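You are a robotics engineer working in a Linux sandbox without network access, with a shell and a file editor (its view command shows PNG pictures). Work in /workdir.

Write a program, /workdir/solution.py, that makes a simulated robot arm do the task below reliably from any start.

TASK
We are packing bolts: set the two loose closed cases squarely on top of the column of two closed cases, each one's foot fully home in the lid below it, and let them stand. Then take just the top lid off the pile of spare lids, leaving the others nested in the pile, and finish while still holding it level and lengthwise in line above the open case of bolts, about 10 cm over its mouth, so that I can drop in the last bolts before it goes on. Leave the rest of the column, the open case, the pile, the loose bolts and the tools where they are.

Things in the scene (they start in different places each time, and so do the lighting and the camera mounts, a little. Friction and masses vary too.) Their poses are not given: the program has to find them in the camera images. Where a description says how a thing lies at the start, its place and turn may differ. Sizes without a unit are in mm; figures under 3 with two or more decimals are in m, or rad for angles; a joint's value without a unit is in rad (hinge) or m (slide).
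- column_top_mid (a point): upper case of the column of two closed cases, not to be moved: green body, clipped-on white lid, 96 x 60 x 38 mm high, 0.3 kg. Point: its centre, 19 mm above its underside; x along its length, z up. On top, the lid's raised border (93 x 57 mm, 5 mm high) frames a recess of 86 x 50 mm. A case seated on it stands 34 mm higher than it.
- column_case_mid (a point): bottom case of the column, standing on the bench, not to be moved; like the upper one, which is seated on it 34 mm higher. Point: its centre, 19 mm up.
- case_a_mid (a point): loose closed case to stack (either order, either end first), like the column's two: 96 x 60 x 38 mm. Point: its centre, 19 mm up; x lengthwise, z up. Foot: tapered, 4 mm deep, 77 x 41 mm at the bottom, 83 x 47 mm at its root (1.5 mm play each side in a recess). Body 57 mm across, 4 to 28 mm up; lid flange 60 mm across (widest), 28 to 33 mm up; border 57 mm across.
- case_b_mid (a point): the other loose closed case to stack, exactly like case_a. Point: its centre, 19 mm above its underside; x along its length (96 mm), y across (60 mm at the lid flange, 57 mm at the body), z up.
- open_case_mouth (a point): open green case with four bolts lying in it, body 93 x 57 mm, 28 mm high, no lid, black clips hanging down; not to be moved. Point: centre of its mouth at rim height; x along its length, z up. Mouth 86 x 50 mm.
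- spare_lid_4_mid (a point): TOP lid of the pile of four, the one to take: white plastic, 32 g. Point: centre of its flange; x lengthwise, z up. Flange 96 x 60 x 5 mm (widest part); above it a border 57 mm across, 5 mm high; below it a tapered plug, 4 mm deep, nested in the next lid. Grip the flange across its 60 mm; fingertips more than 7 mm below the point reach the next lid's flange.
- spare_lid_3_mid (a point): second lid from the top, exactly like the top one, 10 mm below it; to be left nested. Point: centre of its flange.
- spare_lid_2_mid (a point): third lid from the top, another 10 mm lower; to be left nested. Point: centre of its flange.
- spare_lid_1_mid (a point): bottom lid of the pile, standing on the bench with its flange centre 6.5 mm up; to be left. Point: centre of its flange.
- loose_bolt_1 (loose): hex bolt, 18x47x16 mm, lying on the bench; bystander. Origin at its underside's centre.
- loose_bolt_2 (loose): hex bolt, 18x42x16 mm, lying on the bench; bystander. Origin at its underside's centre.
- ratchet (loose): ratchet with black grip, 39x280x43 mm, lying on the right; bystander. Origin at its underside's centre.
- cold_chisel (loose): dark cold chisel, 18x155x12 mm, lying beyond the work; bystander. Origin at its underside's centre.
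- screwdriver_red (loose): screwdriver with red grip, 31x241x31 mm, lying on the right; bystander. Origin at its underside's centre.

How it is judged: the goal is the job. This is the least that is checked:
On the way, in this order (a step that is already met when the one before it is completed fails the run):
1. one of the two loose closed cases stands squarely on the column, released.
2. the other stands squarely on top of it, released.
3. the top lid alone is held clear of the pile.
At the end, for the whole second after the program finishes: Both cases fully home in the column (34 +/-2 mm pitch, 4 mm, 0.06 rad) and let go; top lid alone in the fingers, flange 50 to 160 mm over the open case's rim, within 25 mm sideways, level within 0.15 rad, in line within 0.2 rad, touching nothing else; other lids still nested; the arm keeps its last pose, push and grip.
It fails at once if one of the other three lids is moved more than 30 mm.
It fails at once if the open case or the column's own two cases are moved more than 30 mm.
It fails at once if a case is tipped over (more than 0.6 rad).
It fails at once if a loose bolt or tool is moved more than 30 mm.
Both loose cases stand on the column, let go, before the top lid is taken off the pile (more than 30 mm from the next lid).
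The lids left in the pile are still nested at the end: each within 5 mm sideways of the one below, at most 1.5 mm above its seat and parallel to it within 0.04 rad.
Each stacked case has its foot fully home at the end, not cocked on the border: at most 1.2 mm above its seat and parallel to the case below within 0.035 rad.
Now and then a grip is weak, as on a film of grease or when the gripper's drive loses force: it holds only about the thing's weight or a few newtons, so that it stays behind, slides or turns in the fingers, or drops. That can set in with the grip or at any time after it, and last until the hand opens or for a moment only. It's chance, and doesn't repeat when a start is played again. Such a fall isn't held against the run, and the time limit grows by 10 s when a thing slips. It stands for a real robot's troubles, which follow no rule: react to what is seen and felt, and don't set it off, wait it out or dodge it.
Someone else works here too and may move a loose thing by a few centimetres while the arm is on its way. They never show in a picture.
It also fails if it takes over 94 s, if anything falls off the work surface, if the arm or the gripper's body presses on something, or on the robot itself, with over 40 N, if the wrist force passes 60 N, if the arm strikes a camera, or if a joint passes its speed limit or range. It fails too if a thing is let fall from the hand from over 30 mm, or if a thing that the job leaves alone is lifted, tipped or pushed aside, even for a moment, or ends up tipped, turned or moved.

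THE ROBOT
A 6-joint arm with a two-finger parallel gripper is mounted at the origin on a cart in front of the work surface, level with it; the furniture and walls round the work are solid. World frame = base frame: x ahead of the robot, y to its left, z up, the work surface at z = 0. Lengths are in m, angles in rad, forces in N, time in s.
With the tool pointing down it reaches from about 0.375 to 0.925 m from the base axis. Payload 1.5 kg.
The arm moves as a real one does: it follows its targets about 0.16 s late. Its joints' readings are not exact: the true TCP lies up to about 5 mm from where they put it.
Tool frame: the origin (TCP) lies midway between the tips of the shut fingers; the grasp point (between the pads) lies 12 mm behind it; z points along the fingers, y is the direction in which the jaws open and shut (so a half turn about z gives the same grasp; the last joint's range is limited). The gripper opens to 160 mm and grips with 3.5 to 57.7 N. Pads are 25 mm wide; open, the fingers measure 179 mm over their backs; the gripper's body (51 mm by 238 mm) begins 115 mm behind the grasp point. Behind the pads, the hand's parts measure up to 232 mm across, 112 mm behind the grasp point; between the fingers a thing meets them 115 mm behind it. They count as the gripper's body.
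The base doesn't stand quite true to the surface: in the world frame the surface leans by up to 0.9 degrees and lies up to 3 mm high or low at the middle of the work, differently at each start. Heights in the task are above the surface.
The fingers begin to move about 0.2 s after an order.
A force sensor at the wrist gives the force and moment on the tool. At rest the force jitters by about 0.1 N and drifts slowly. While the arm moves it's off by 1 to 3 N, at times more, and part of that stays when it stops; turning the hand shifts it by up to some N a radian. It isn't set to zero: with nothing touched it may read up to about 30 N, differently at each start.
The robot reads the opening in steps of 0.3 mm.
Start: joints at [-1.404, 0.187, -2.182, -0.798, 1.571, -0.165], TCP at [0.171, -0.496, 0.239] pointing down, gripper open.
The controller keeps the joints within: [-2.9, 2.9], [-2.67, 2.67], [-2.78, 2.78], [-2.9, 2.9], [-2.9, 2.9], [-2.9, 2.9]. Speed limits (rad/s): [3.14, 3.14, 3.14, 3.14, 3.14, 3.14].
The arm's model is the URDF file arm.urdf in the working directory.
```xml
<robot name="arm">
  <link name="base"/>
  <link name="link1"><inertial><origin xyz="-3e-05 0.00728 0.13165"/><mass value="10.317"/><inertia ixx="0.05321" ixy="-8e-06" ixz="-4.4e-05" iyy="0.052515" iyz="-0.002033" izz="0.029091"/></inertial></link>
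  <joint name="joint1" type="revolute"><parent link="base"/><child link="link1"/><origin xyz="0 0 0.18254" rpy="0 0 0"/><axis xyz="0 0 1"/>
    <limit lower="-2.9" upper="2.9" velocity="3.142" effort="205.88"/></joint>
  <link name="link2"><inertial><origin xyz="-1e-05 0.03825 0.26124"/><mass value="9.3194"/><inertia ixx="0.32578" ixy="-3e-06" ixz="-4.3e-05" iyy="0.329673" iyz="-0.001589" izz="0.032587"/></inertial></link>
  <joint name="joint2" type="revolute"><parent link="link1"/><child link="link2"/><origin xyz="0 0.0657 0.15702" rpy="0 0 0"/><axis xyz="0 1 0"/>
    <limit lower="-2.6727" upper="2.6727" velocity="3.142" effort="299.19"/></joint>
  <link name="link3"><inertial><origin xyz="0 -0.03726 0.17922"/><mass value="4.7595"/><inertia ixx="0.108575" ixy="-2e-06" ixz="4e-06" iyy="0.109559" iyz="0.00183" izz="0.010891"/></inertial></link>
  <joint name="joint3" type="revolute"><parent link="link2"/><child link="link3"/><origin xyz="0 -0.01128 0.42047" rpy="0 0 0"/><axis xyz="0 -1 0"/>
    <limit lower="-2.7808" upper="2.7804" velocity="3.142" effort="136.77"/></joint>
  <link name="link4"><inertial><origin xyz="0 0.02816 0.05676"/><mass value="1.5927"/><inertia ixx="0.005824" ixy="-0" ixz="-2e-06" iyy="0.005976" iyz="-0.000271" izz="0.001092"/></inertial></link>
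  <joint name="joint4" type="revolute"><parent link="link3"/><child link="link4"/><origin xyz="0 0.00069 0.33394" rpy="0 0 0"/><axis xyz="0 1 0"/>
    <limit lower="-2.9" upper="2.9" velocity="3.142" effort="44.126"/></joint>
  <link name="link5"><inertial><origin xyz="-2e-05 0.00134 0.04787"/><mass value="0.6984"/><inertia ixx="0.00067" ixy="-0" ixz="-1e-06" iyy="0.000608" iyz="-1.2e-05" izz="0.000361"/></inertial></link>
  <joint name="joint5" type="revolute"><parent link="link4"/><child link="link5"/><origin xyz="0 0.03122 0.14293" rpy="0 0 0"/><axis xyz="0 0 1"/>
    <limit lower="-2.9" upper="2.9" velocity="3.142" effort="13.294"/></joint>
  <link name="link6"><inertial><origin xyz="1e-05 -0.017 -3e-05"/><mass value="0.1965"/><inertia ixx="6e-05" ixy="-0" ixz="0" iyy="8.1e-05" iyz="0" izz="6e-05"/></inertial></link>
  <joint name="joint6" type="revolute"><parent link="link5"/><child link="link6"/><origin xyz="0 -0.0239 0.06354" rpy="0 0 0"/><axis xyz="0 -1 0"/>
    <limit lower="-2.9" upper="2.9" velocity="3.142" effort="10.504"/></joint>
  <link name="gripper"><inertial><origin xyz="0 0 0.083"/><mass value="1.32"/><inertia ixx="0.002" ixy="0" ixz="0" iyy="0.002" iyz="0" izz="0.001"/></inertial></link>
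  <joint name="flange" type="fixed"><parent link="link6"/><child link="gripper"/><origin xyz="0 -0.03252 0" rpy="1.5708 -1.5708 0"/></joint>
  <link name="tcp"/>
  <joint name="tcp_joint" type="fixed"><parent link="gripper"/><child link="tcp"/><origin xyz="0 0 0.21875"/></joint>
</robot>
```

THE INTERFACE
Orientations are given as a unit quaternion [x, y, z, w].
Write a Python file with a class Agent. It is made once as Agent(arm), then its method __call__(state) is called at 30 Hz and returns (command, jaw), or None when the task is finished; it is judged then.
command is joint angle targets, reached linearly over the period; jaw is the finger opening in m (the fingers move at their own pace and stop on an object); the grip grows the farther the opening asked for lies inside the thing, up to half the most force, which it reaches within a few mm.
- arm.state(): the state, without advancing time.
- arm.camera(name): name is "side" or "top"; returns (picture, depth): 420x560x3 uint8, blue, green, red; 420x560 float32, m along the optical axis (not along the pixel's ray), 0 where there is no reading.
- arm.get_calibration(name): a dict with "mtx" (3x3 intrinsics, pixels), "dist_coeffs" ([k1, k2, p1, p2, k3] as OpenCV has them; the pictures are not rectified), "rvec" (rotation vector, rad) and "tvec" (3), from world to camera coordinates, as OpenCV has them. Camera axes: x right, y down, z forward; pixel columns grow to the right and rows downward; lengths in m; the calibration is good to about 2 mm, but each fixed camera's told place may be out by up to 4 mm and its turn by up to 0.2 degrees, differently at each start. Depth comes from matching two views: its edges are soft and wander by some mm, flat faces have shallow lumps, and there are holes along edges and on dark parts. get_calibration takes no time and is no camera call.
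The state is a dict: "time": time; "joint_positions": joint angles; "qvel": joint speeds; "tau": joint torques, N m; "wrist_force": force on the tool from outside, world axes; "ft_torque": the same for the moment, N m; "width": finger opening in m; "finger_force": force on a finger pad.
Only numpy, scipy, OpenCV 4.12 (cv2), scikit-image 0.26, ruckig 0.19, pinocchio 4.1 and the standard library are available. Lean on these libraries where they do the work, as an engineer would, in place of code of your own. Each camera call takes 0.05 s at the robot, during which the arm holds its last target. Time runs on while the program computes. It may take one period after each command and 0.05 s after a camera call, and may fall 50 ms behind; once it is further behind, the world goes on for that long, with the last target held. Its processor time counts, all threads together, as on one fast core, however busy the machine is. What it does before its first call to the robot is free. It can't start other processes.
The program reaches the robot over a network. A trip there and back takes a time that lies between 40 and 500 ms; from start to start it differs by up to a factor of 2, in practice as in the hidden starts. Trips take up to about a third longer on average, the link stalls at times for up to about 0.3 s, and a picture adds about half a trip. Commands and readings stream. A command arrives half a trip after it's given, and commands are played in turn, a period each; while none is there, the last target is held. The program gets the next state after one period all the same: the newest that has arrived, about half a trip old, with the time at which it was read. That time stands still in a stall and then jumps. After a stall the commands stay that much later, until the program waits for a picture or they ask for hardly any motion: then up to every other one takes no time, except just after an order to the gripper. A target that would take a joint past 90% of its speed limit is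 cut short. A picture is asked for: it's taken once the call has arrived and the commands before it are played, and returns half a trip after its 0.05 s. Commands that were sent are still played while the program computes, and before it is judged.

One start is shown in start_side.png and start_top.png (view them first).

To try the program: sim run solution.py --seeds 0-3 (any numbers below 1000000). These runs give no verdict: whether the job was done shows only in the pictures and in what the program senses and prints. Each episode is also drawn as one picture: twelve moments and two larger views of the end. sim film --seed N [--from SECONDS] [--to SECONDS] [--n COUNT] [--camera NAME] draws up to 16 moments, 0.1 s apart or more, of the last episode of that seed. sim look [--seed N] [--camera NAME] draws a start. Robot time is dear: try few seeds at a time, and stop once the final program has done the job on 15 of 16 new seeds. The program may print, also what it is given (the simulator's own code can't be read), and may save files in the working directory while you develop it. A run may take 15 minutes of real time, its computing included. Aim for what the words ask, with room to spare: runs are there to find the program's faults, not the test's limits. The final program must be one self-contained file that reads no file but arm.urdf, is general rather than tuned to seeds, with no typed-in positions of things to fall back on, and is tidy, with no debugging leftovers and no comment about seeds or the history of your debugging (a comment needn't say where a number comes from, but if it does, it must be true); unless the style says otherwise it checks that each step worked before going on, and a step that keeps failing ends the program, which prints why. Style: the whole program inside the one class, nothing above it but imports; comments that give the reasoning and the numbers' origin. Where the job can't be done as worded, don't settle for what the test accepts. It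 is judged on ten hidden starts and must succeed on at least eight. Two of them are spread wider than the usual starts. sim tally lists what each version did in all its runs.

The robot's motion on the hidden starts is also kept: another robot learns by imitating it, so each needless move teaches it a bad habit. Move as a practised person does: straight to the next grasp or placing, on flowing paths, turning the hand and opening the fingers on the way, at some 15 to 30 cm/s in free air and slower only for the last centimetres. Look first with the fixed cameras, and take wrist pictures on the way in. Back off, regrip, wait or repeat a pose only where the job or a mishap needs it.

View /workdir/start_side.png

View /workdir/start_top.png

```bash
cd /workdir; ls -la; sim --help; sim run --help; sim film --help; sim look --help; nproc; python -V
```

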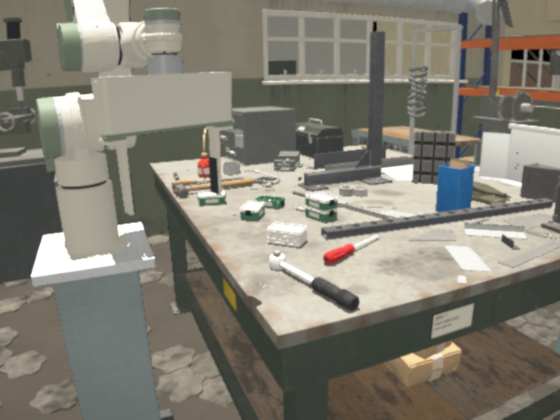

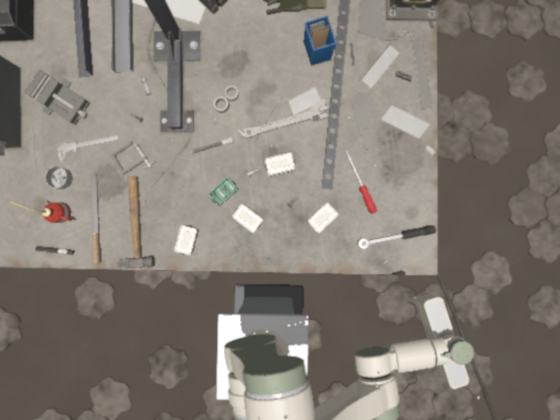

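```text
total 556
drwxr-xr-x  3 agent agent   4096 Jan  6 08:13 .
drwxr-xr-x 23 root  root    4096 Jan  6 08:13 ..
-rw-r--r--  1 agent agent   3054 Jan  1  1970 arm.urdf
drwxr-xr-x  2 agent agent   4096 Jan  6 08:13 pics
-rw-r--r--  1 agent agent 299825 Jan  1  1970 start_side.png
-rw-r--r--  1 agent agent 249711 Jan  1  1970 start_top.png
usage: sim [-h] {run,look,film,tally} ...

positional arguments:
  {run,look,film,tally}

options:
  -h, --help            show this help message and exit
usage: sim run [-h] [--seeds SEEDS] [--film] program

positional arguments:
  program

options:
  -h, --help     show this help message and exit
  --seeds SEEDS
  --film
usage: sim film [-h] [--seed SEED] [--from START] [--to STOP] [--n N]
                [--camera CAMERA]

options:
  -h, --help       show this help message and exit
  --seed SEED
  --from START
  --to STOP
  --n N
  --camera CAMERA
usage: sim look [-h] [--seed SEED] [--camera CAMERA]

options:
  -h, --help       show this help message and exit
  --seed SEED
  --camera CAMERA
4
Python 3.13.15
```

```bash
cd /workdir; mkdir -p data; cat > grab.py <<'E'
import numpy as np, pickle, time, os
class Agent:
    def __init__(s, arm):
        s.arm=arm; s.n=0; s.log=[]
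        s.d={'cal':{c:arm.get_calibration(c) for c in ('top','side')},'top':[],'side':[]}
    def __call__(s, st):
        s.n+=1
        if s.n==1:
            print(st)
            for i in range(3):
                for c in ('top','side'):
                    s.d[c].append(s.arm.camera(c)); print(c, s.arm.state()['time'])
            s.q=np.array(st['joint_positions'])
        s.log.append(st)
        if s.n>10:
            s.d['log']=s.log
            k=len(os.listdir('data'))
            pickle.dump(s.d,open('data/g%d.pkl'%k,'wb')); print(k, s.d['cal'], [x['time'] for x in s.log])
            return None
        return s.q,0.16
E
sim run grab.py --seeds 0-3; ls data pics
```

```text
seed 0: ran (2.68 s)
  peaks (forces smoothed over 0.04 s; joint_speed as a share of its limit): {'wrist_N': 0.15, 'joint_speed': 0.01}
  printed:
    {'time': 0.0, 'joint_positions': array([-1.40417273,  0.18701367, -2.18157196, -0.79184188,  1.57085194,
           -0.16521416]), 'qvel': array([ 1.31962462e-03, -8.22794481e-04, -2.23885059e-03, -8.17735615e-04,
           -2.33083407e-03, -9.43527078e-05]), 'tau': array([-2.22238000e-01, -3.39652950e+01,  2.17311899e+01, -5.06616131e+00,
           -2.09798239e-02,  2.27614019e-02]), 'wrist_force': array([ 3.18279128,  5.94781604, -9.95177843]), 'ft_torque': array([ 0.19329197, -0.0144349 ,  0.05422728]), 'finger_force': 0.0, 'width': 0.159895}
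    top 0.1333
    side 0.2667
    top 0.4583
    side 0.6333
    top 0.8
    side 0.95
    2 {'top': {'mtx': array([[463.82400606,   0.        , 277.45471128],
           [  0.        , 463.82400606, 206.66059151],
           [  0.        ,   0.        ,   1.        ]]), 'dist_coeffs': array([-0.02847326,  0.        ,  0.        ,  0.        ,  0.        ]), 'rvec': array([ 2.1846431 , -2.17624638,  0.07295907]), 'tvec': array([-0.04952722,  0.55996486,  1.60487727])}, 'side': {'mtx': array([[447.71200417,   0.        , 281.4572528 ],
           [  0.        , 447.71200417, 206.23878373],
           [  0.        ,   0.        ,   1.        ]]), 'dist_coeffs': array([-0.13481604,  0.        ,  0.        ,  0.        ,  0.        ]), 'rvec': array([ 1.80548729, -0.38691156,  0.25967382]), 'tvec': array([-0.52593882,  0.11617475,  1.19392847])}} [0.0, 0.9917, 1.0167, 1.0583, 1.0917, 1.1167, 1.1583, 1.1833, 1.225, 1.2583, 1.2917]
seed 1: ran (2.57 s)
  peaks (forces smoothed over 0.04 s; joint_speed as a share of its limit): {'wrist_N': 0.63, 'joint_speed': 0.01}
  printed:
    {'time': 0.0, 'joint_positions': array([-1.40431088,  0.18706983, -2.18965538, -0.79194823,  1.57069992,
           -0.16519495]), 'qvel': array([-0.00082605,  0.00114707, -0.00329668,  0.00145439,  0.00294054,
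            0.002375  ]), 'tau': array([  0.43786626, -34.68663594,  19.65346771,  -5.03415606,
             0.076519  ,   0.05625576]), 'wrist_force': array([ 0.83889725, -5.79108405, -2.56946151]), 'ft_torque': array([0.02041211, 0.00338076, 0.01425571]), 'finger_force': 0.0, 'width': 0.159895}
    top 0.1083
    side 0.2667
    top 0.425
    side 0.5667
    top 0.7167
    side 0.8583
    0 {'top': {'mtx': array([[463.82400606,   0.        , 277.45471128],
           [  0.        , 463.82400606, 206.66059151],
           [  0.        ,   0.        ,   1.        ]]), 'dist_coeffs': array([-0.02847326,  0.        ,  0.        ,  0.        ,  0.        ]), 'rvec': array([ 2.18270371, -2.22495516,  0.0525061 ]), 'tvec': array([-0.05652617,  0.53022481,  1.61606223])}, 'side': {'mtx': array([[447.71200417,   0.        , 281.4572528 ],
           [  0.        , 447.71200417, 206.23878373],
           [  0.        ,   0.        ,   1.        ]]), 'dist_coeffs': array([-0.13481604,  0.        ,  0.        ,  0.        ,  0.        ]), 'rvec': array([ 1.8534783 , -0.38215829,  0.24767019]), 'tvec': array([-0.53093818,  0.09728997,  1.1985629 ])}} [0.0, 0.8917, 0.9333, 0.9583, 0.9917, 1.025, 1.0583, 1.0917, 1.125, 1.1583, 1.1917]
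seed 2: ran (2.54 s)
  peaks (forces smoothed over 0.04 s; joint_speed as a share of its limit): {'wrist_N': 0.64, 'joint_speed': 0.01}
  printed:
    {'time': 0.0, 'joint_positions': array([-1.40412398,  0.1870689 , -2.18971564, -0.79188695,  1.57087523,
           -0.16519016]), 'qvel': array([-0.0011397 , -0.00069874,  0.00070655,  0.00212895,  0.00199407,
           -0.00200635]), 'tau': array([-3.65089678e-01, -3.43738802e+01,  1.97729333e+01, -5.05584979e+00,
           -2.40421478e-02, -4.51550561e-02]), 'wrist_force': array([-0.23948455, -2.10739714, -8.57251068]), 'ft_torque': array([ 0.04802102, -0.12819659,  0.03159213]), 'finger_force': 0.0, 'width': 0.159895}
    top 0.2083
    side 0.3417
    top 0.4667
    side 0.6
    top 0.725
    side 0.85
    3 {'top': {'mtx': array([[463.82400606,   0.        , 277.45471128],
           [  0.        , 463.82400606, 206.66059151],
           [  0.        ,   0.        ,   1.        ]]), 'dist_coeffs': array([-0.02847326,  0.        ,  0.        ,  0.        ,  0.        ]), 'rvec': array([ 2.14478167, -2.20924814,  0.06540677]), 'tvec': array([-0.04366198,  0.54534462,  1.62653708])}, 'side': {'mtx': array([[447.71200417,   0.        , 281.4572528 ],
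           [  0.        , 447.71200417, 206.23878373],
           [  0.        ,   0.        ,   1.        ]]), 'dist_coeffs': array([-0.13481604,  0.        ,  0.        ,  0.        ,  0.        ]), 'rvec': array([ 1.80471415, -0.36996686,  0.25436054]), 'tvec': array([-0.53152225,  0.12839663,  1.19720628])}} [0.0, 0.8833, 0.9167, 0.95, 0.9833, 1.0167, 1.0417, 1.0833, 1.1167, 1.15, 1.1833]
seed 3: ran (2.57 s)
  peaks (forces smoothed over 0.04 s; joint_speed as a share of its limit): {'wrist_N': 0.64, 'joint_speed': 0.01}
  printed:
    {'time': 0.0, 'joint_positions': array([-1.40406778,  0.18706807, -2.1896655 , -0.7919085 ,  1.57093251,
           -0.16519976]), 'qvel': array([-0.00163755,  0.00190557, -0.00014682,  0.00276972, -0.00094771,
           -0.00194713]), 'tau': array([-6.94985193e-01, -3.48000882e+01,  1.96228251e+01, -4.97082827e+00,
           -1.39911971e-02, -1.03621571e-02]), 'wrist_force': array([2.8441464 , 0.07408739, 0.43265354]), 'ft_torque': array([-0.01017143, -0.03607585,  0.02843203]), 'finger_force': 0.0, 'width': 0.159895}
    top 0.1167
    side 0.2667
    top 0.4167
    side 0.5667
    top 0.7083
    side 0.8583
    1 {'top': {'mtx': array([[463.82400606,   0.        , 277.45471128],
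           [  0.        , 463.82400606, 206.66059151],
           [  0.        ,   0.        ,   1.        ]]), 'dist_coeffs': array([-0.02847326,  0.        ,  0.        ,  0.        ,  0.        ]), 'rvec': array([ 2.16581984, -2.19370698,  0.07341046]), 'tvec': array([-0.05271427,  0.54046799,  1.61825802])}, 'side': {'mtx': array([[447.71200417,   0.        , 281.4572528 ],
           [  0.        , 447.71200417, 206.23878373],
           [  0.        ,   0.        ,   1.        ]]), 'dist_coeffs': array([-0.13481604,  0.        ,  0.        ,  0.        ,  0.        ]), 'rvec': array([ 1.834294  , -0.33385073,  0.30799027]), 'tvec': array([-0.53269448,  0.06838301,  1.19938358])}} [0.0, 0.8917, 0.925, 0.9583, 0.9917, 1.025, 1.0583, 1.0917, 1.125, 1.1583, 1.1917]
seed 0 drawn, picture: /workdir/pics/film_4_0.png
seed 1 drawn, picture: /workdir/pics/film_4_1.png
seed 2 drawn, picture: /workdir/pics/film_4_2.png
seed 3 drawn, picture: /workdir/pics/film_4_3.png
4 run
data:
g0.pkl
g1.pkl
g2.pkl
g3.pkl

pics:
film_4_0.png
film_4_1.png
film_4_2.png
film_4_3.png
```

```bash
cd /workdir; mv data/g2.pkl data/s0.pkl; mv data/g0.pkl data/s1.pkl; mv data/g3.pkl data/s2.pkl; mv data/g1.pkl data/s3.pkl
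cat > v.py <<'E'
import pickle,cv2,numpy as np
for k in range(4):
    d=pickle.load(open(f'data/s{k}.pkl','rb'))
    rows=[]
    for c,(x0,y0,w,h) in (('top',(160,130,210,140)),('side',(170,150,210,140))):
        im,dp=d[c][0]
        cal=d['cal'][c];R=cv2.Rodrigues(cal['rvec'])[0];C=-R.T@cal['tvec']
        if k==0: print(c,C)
        uv=np.stack(np.meshgrid(np.arange(560.),np.arange(420.)),-1).reshape(-1,1,2)
        n=cv2.undistortPoints(uv,cal['mtx'],cal['dist_coeffs']).reshape(420,560,2)
        P=(np.dstack([n,np.ones((420,560))])*dp[...,None])@R+C
        z=cv2.applyColorMap(np.clip((P[...,2]+.01)/.09*255,0,255).astype(np.uint8),cv2.COLORMAP_TURBO);z[dp==0]=0
        rows.append(np.hstack([cv2.resize(a[y0:y0+h,x0:x0+w],None,fx=4.5,fy=4.5,interpolation=cv2.INTER_NEAREST) for a in (im,z)]))
    cv2.imwrite(f'pics/v{k}.png',np.vstack(rows))
    a=d['top'][0];b=d['top'][1]
    print(np.std(a[0].astype(float)-b[0]), np.median(abs(a[1]-b[1])))
E
python v.py
```

View /workdir/pics/v0.png

View /workdir/pics/v1.png

View /workdir/pics/film_4_2.png

```text
top [ 0.44027814 -0.0588728   1.6414426 ]
side [ 0.05345568 -1.24118075  0.41495333]
0.5743819533628972 0.005403042
0.5891234263652381 0.0055582523
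0.5830180570275546 0.0056421757
0.5893399203014182 0.0055881143
```

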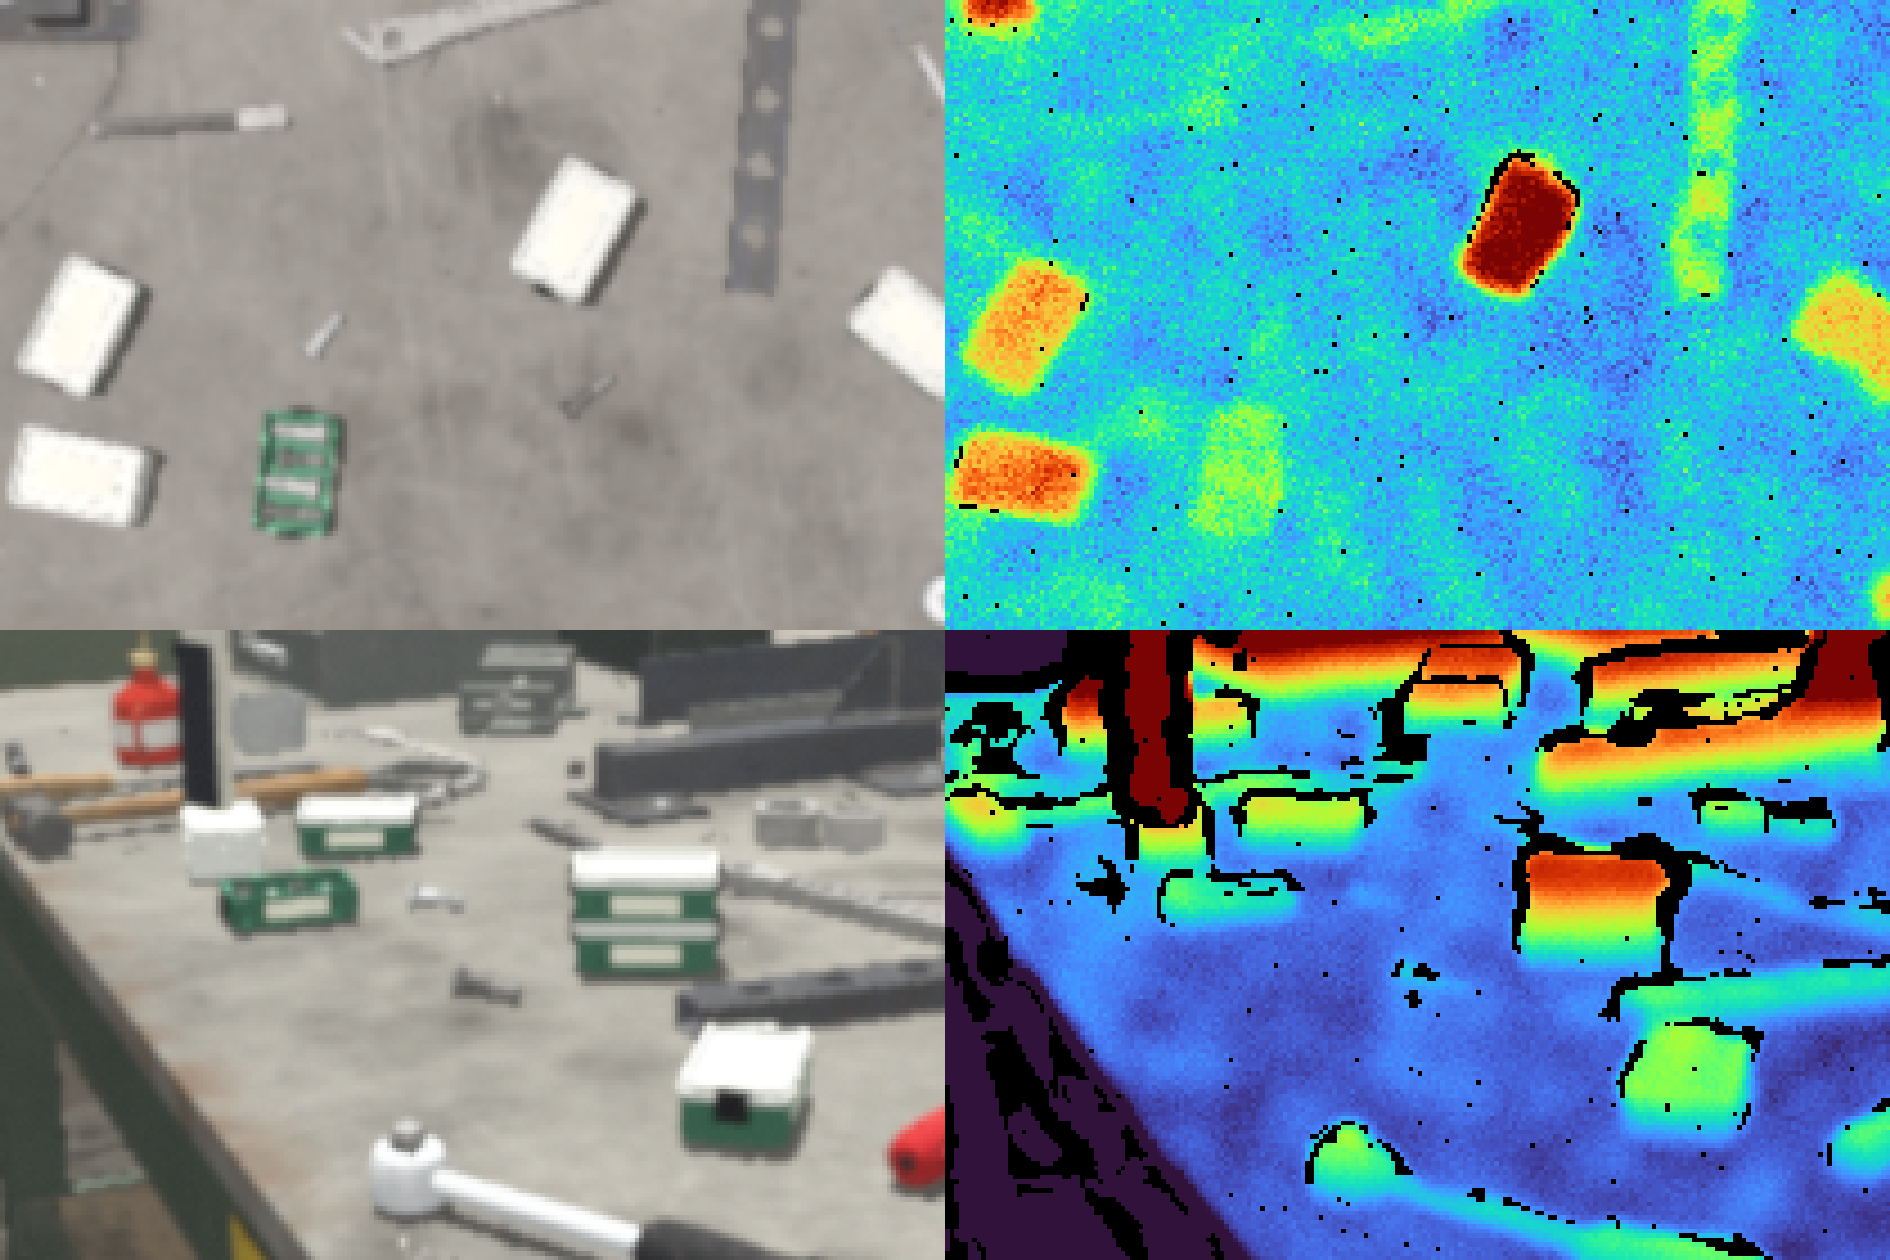

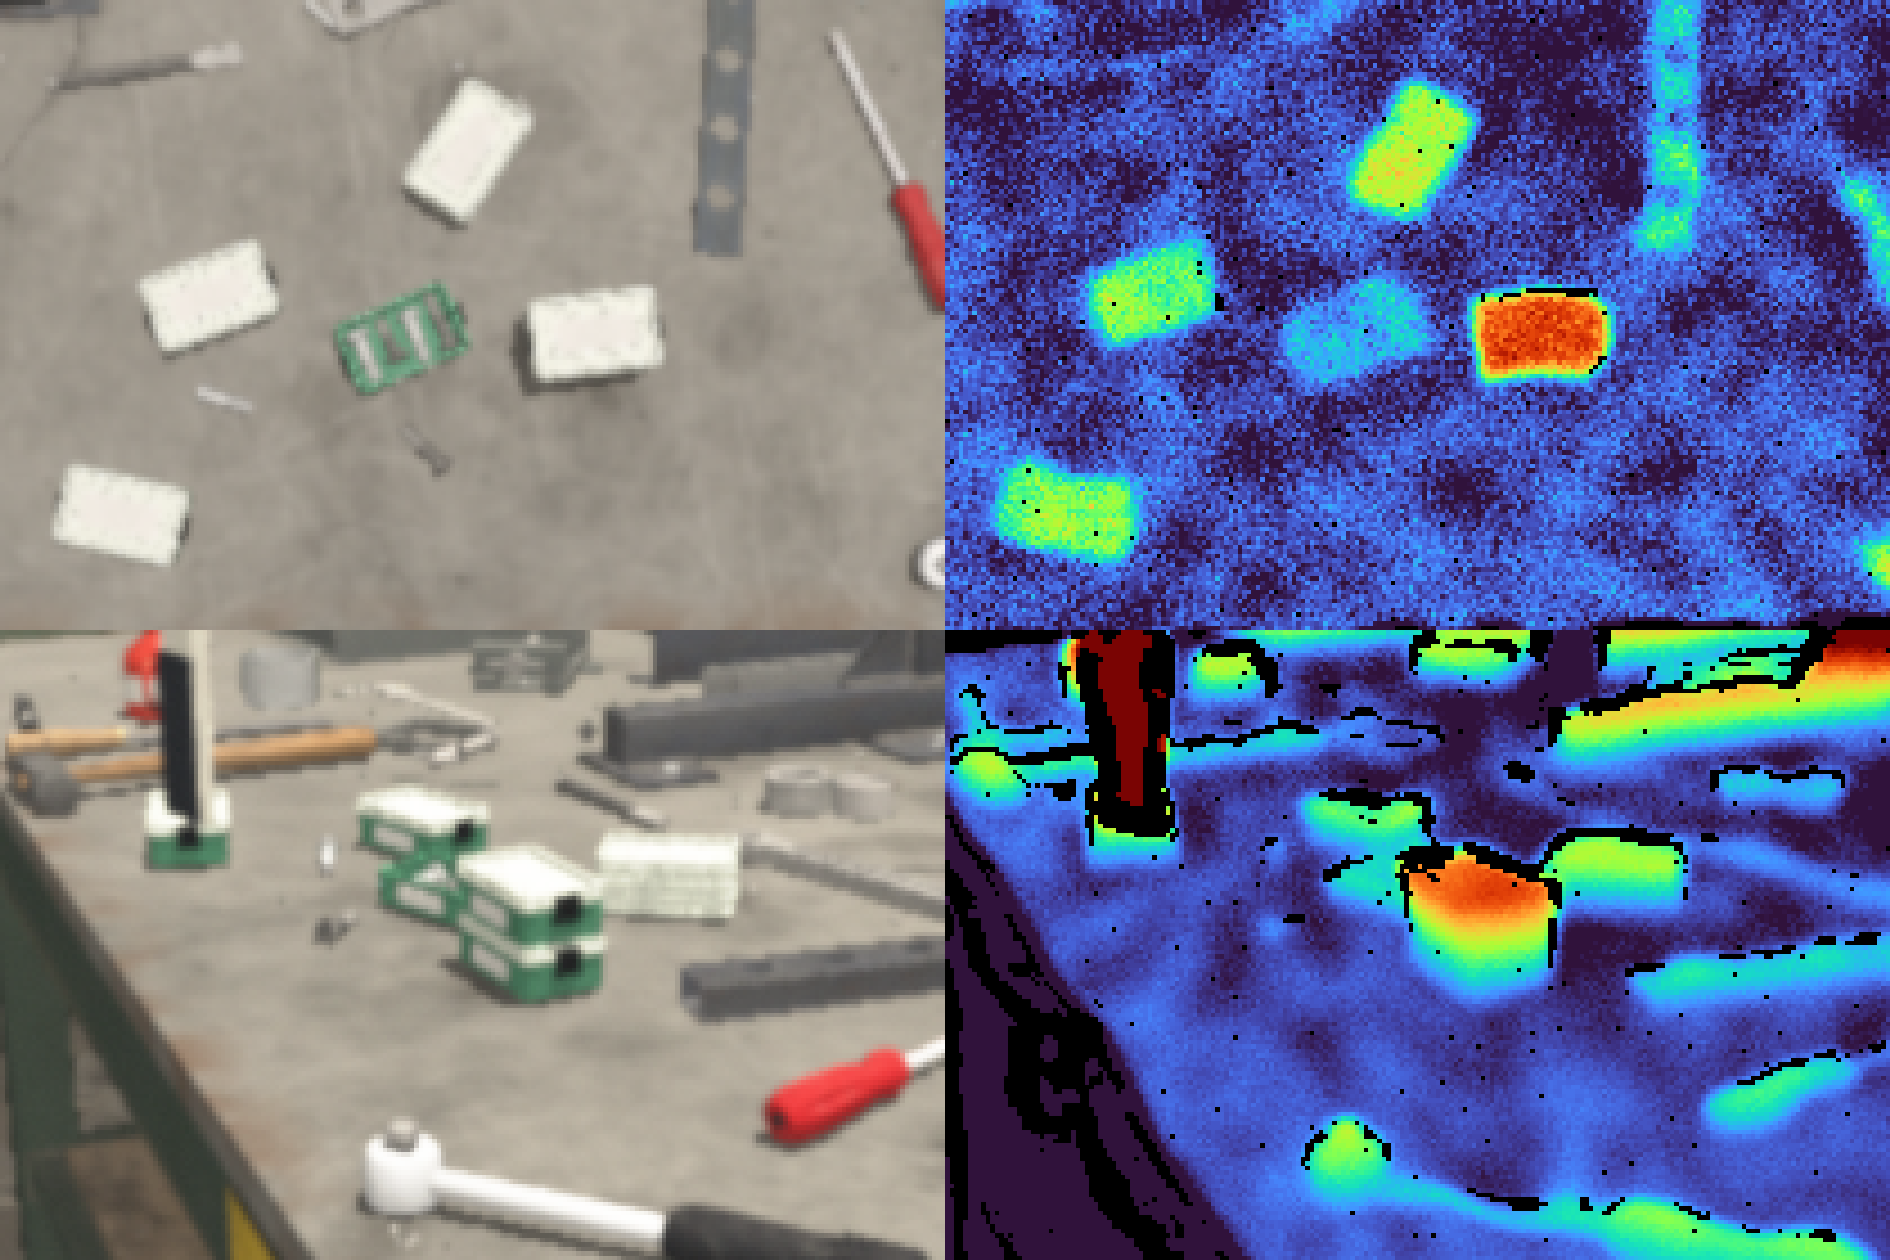

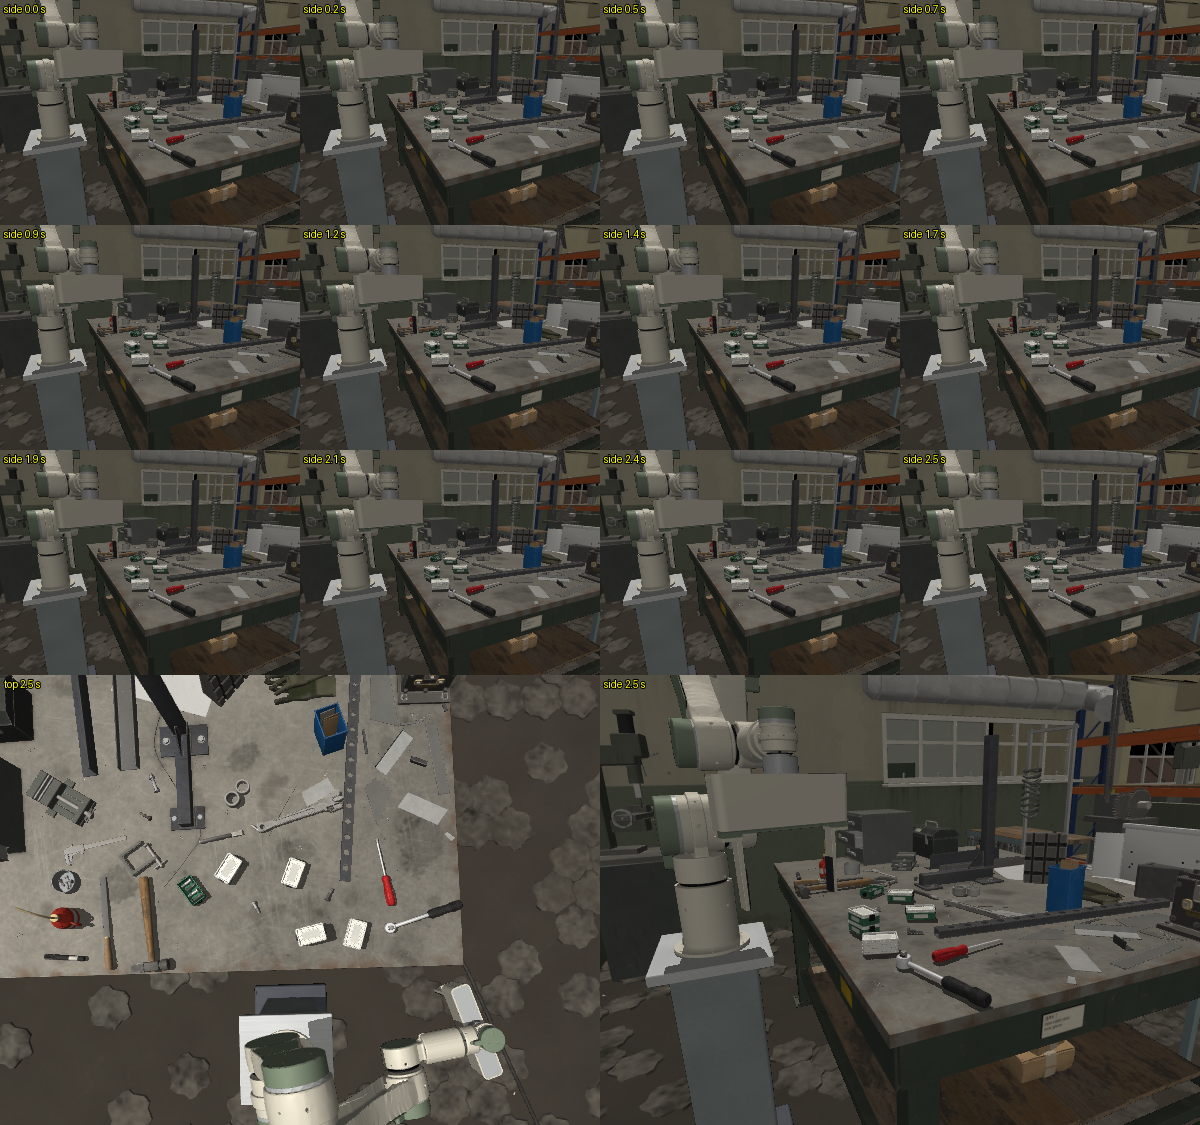

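View /workdir/pics/v2.png

View /workdir/pics/v3.png

```bash
cd /workdir; for s in 4 5 6 7 8 9 10 11; do sim look --seed $s --camera top; done; sim look --seed 4; ls -la pics; sim tally
```

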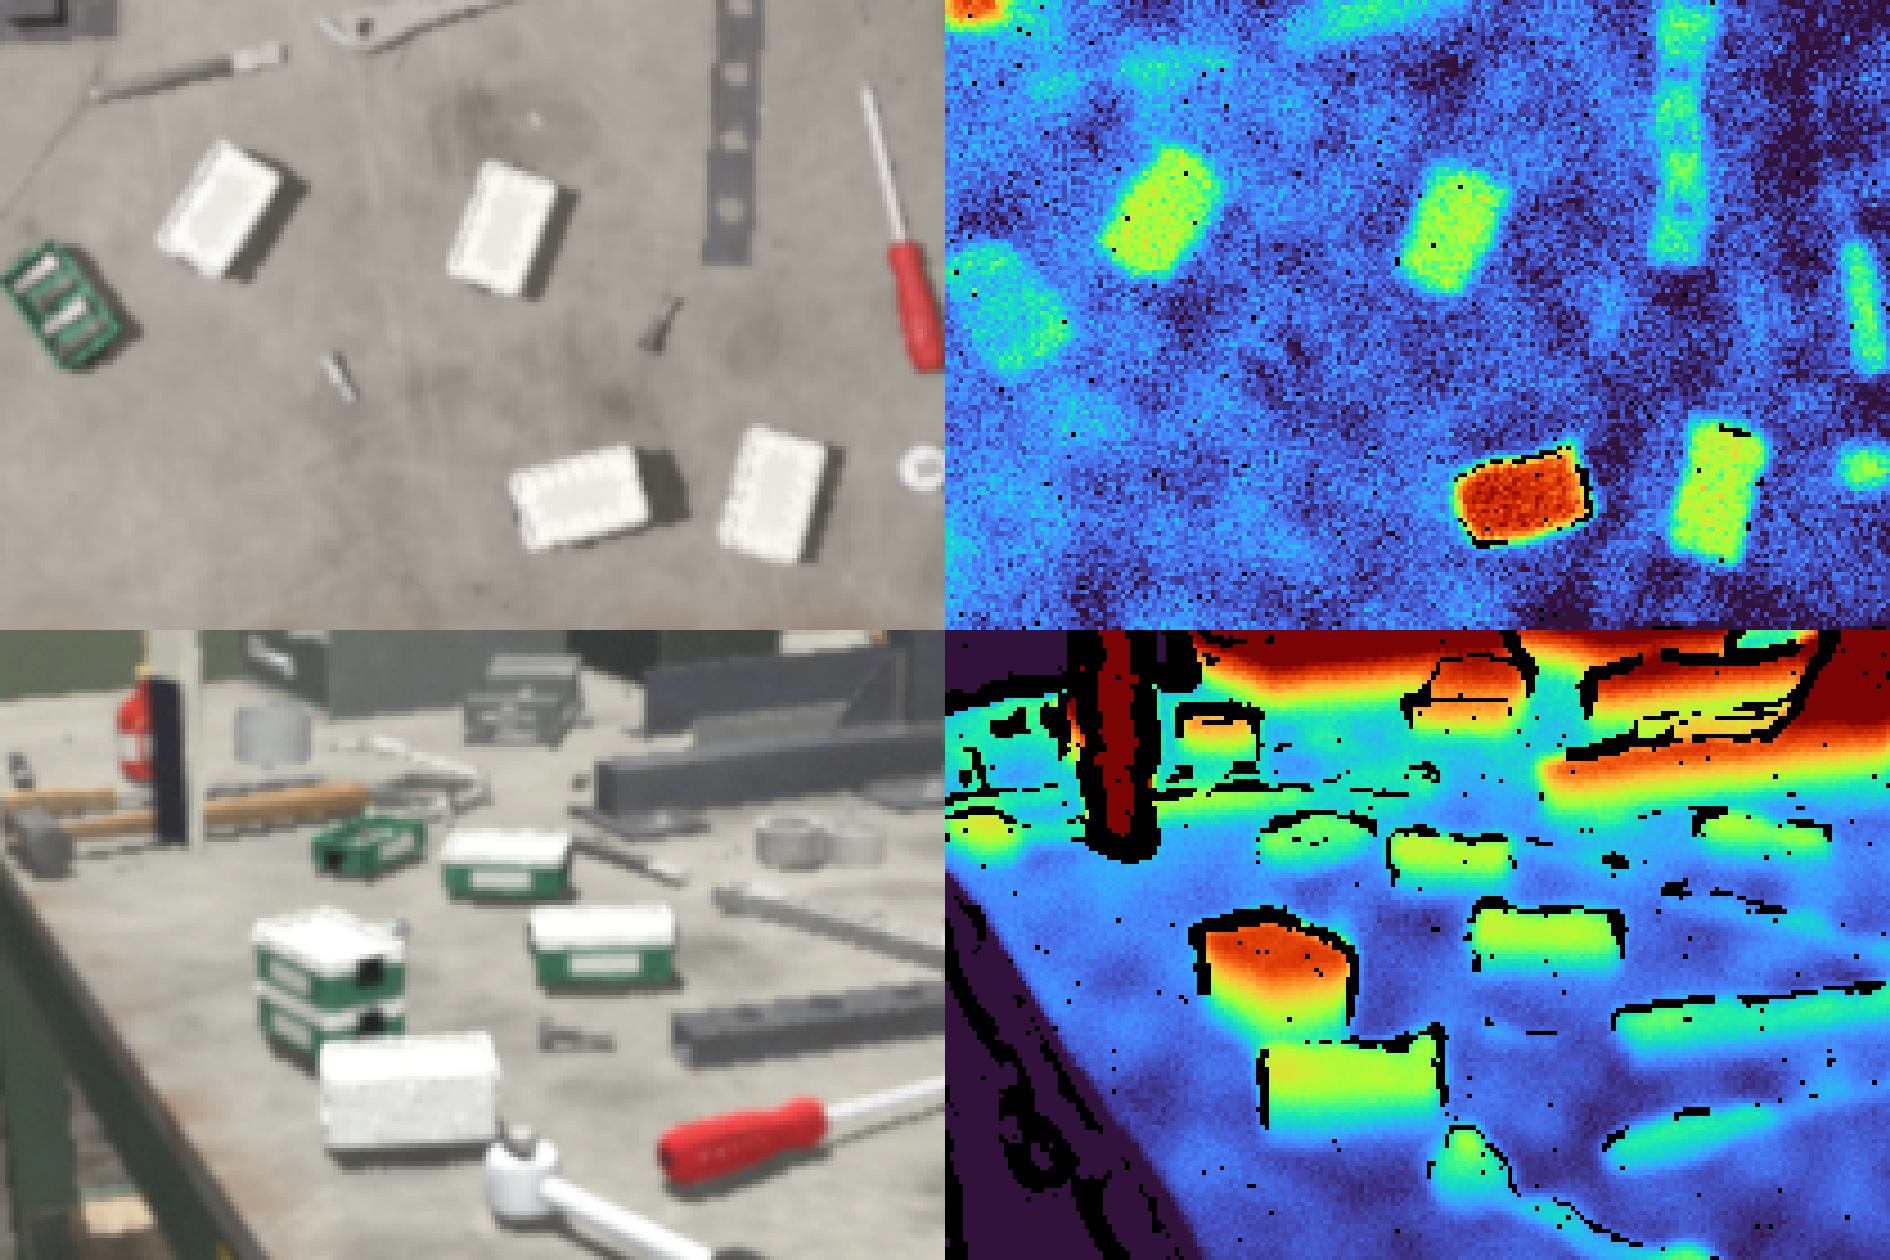

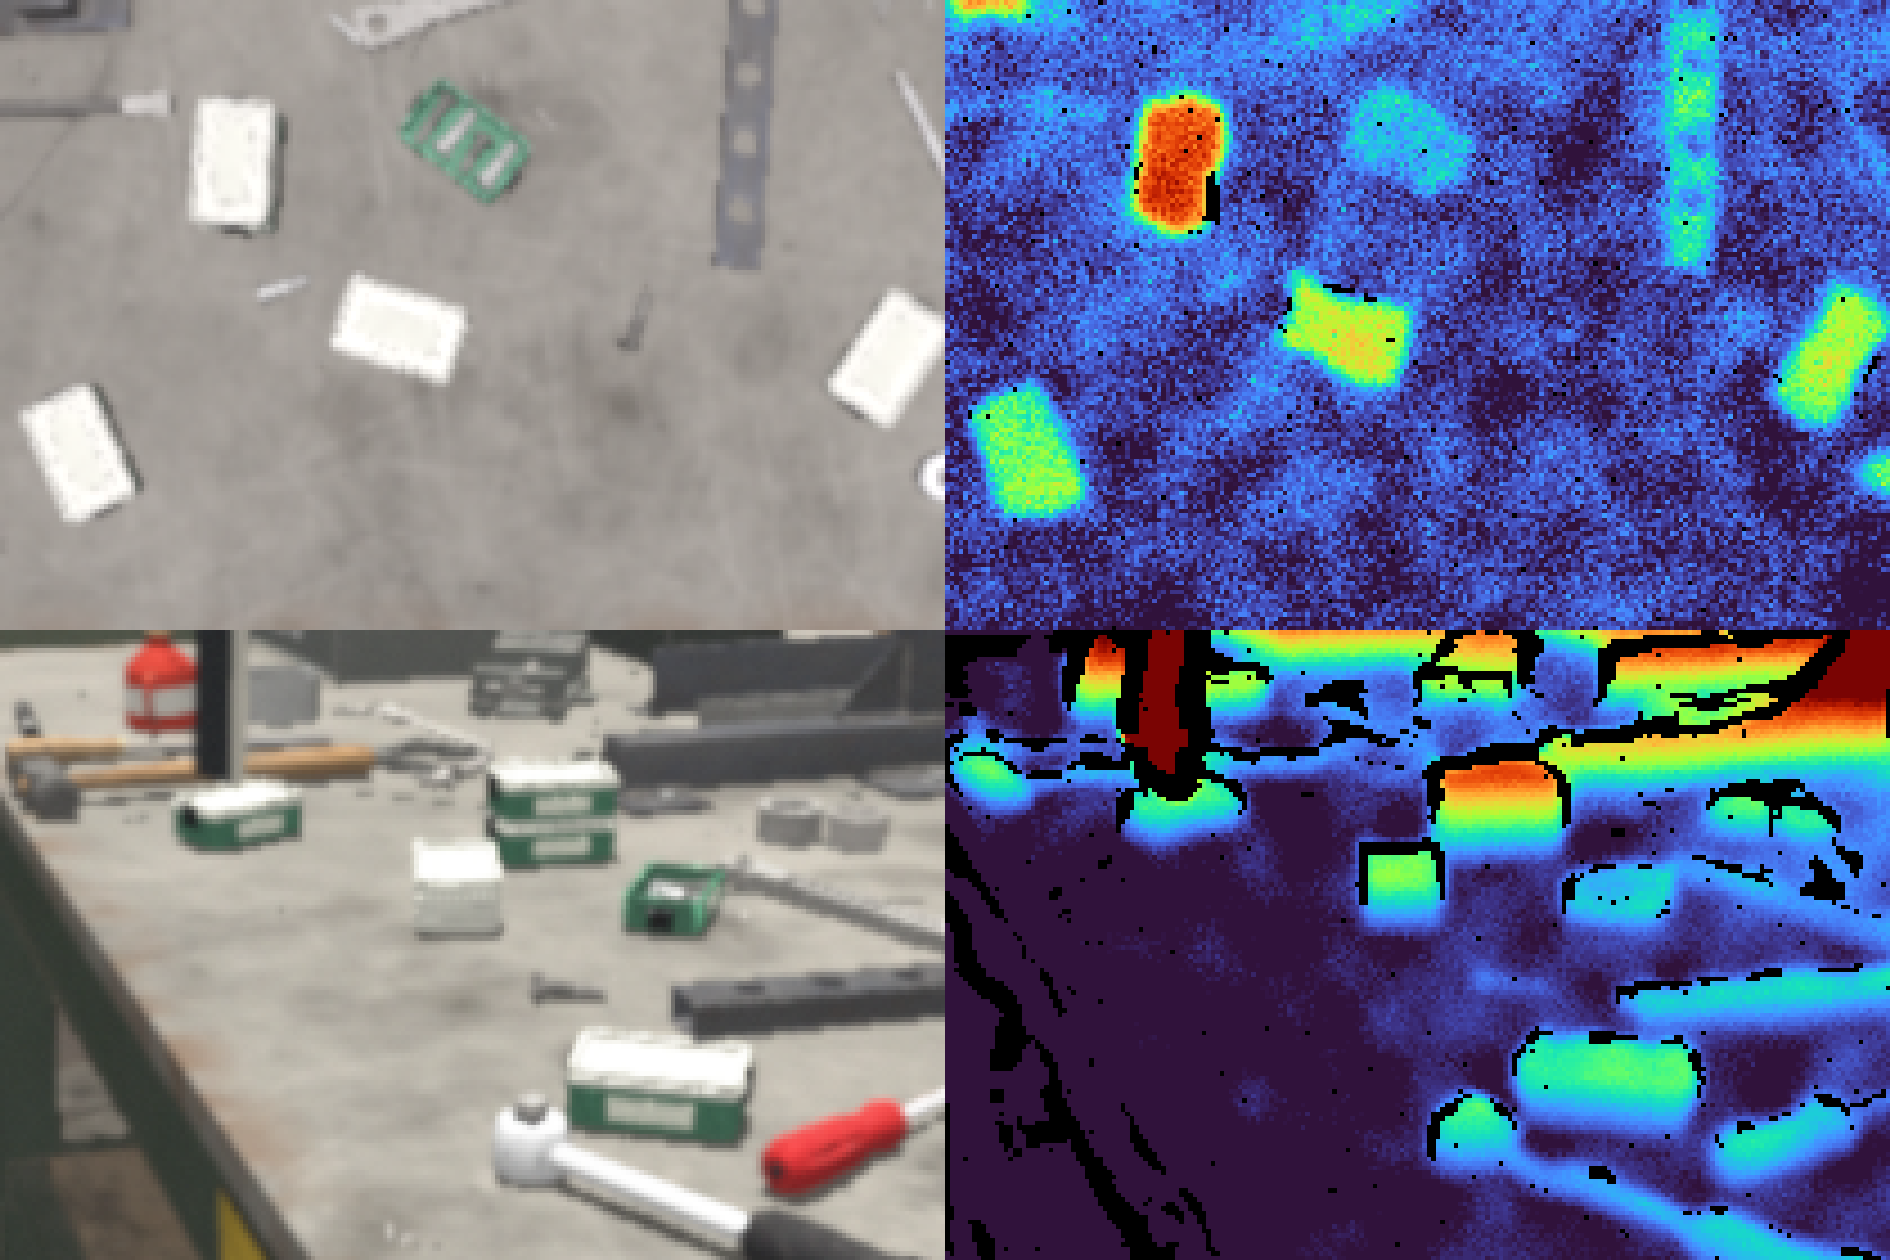

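```text
picture: /workdir/pics/look_1.png
picture: /workdir/pics/look_2.png
picture: /workdir/pics/look_3.png
picture: /workdir/pics/look_4.png
picture: /workdir/pics/look_5.png
picture: /workdir/pics/look_6.png
picture: /workdir/pics/look_7.png
picture: /workdir/pics/look_8.png
picture: /workdir/pics/look_9.png
total 11496
drwxr-xr-x 2 agent agent    4096 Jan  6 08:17 .
drwxr-xr-x 4 agent agent    4096 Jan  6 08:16 ..
-rw-r--r-- 1 agent agent  800173 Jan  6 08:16 film_4_0.png
-rw-r--r-- 1 agent agent  874115 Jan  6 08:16 film_4_1.png
-rw-r--r-- 1 agent agent  878222 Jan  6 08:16 film_4_2.png
-rw-r--r-- 1 agent agent  816315 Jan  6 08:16 film_4_3.png
-rw-r--r-- 1 agent agent  255932 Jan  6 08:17 look_1.png
-rw-r--r-- 1 agent agent  255981 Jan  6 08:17 look_2.png
-rw-r--r-- 1 agent agent  246181 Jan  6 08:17 look_3.png
-rw-r--r-- 1 agent agent  252282 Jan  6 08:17 look_4.png
-rw-r--r-- 1 agent agent  257655 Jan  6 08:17 look_5.png
-rw-r--r-- 1 agent agent  251889 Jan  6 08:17 look_6.png
-rw-r--r-- 1 agent agent  249857 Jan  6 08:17 look_7.png
-rw-r--r-- 1 agent agent  250424 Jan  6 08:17 look_8.png
-rw-r--r-- 1 agent agent  296961 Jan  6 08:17 look_9.png
-rw-r--r-- 1 agent agent 1503356 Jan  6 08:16 v0.png
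-rw-r--r-- 1 agent agent 1537568 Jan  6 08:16 v1.png
-rw-r--r-- 1 agent agent 1530075 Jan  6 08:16 v2.png
-rw-r--r-- 1 agent agent 1463698 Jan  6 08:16 v3.png
version 1, grab.py: 4 runs, on seeds 0-3; peak wrist force 1 N, highest fall 0 mm, largest shift of a thing to be left alone 0 mm
The program as it stands hasn't run.
```

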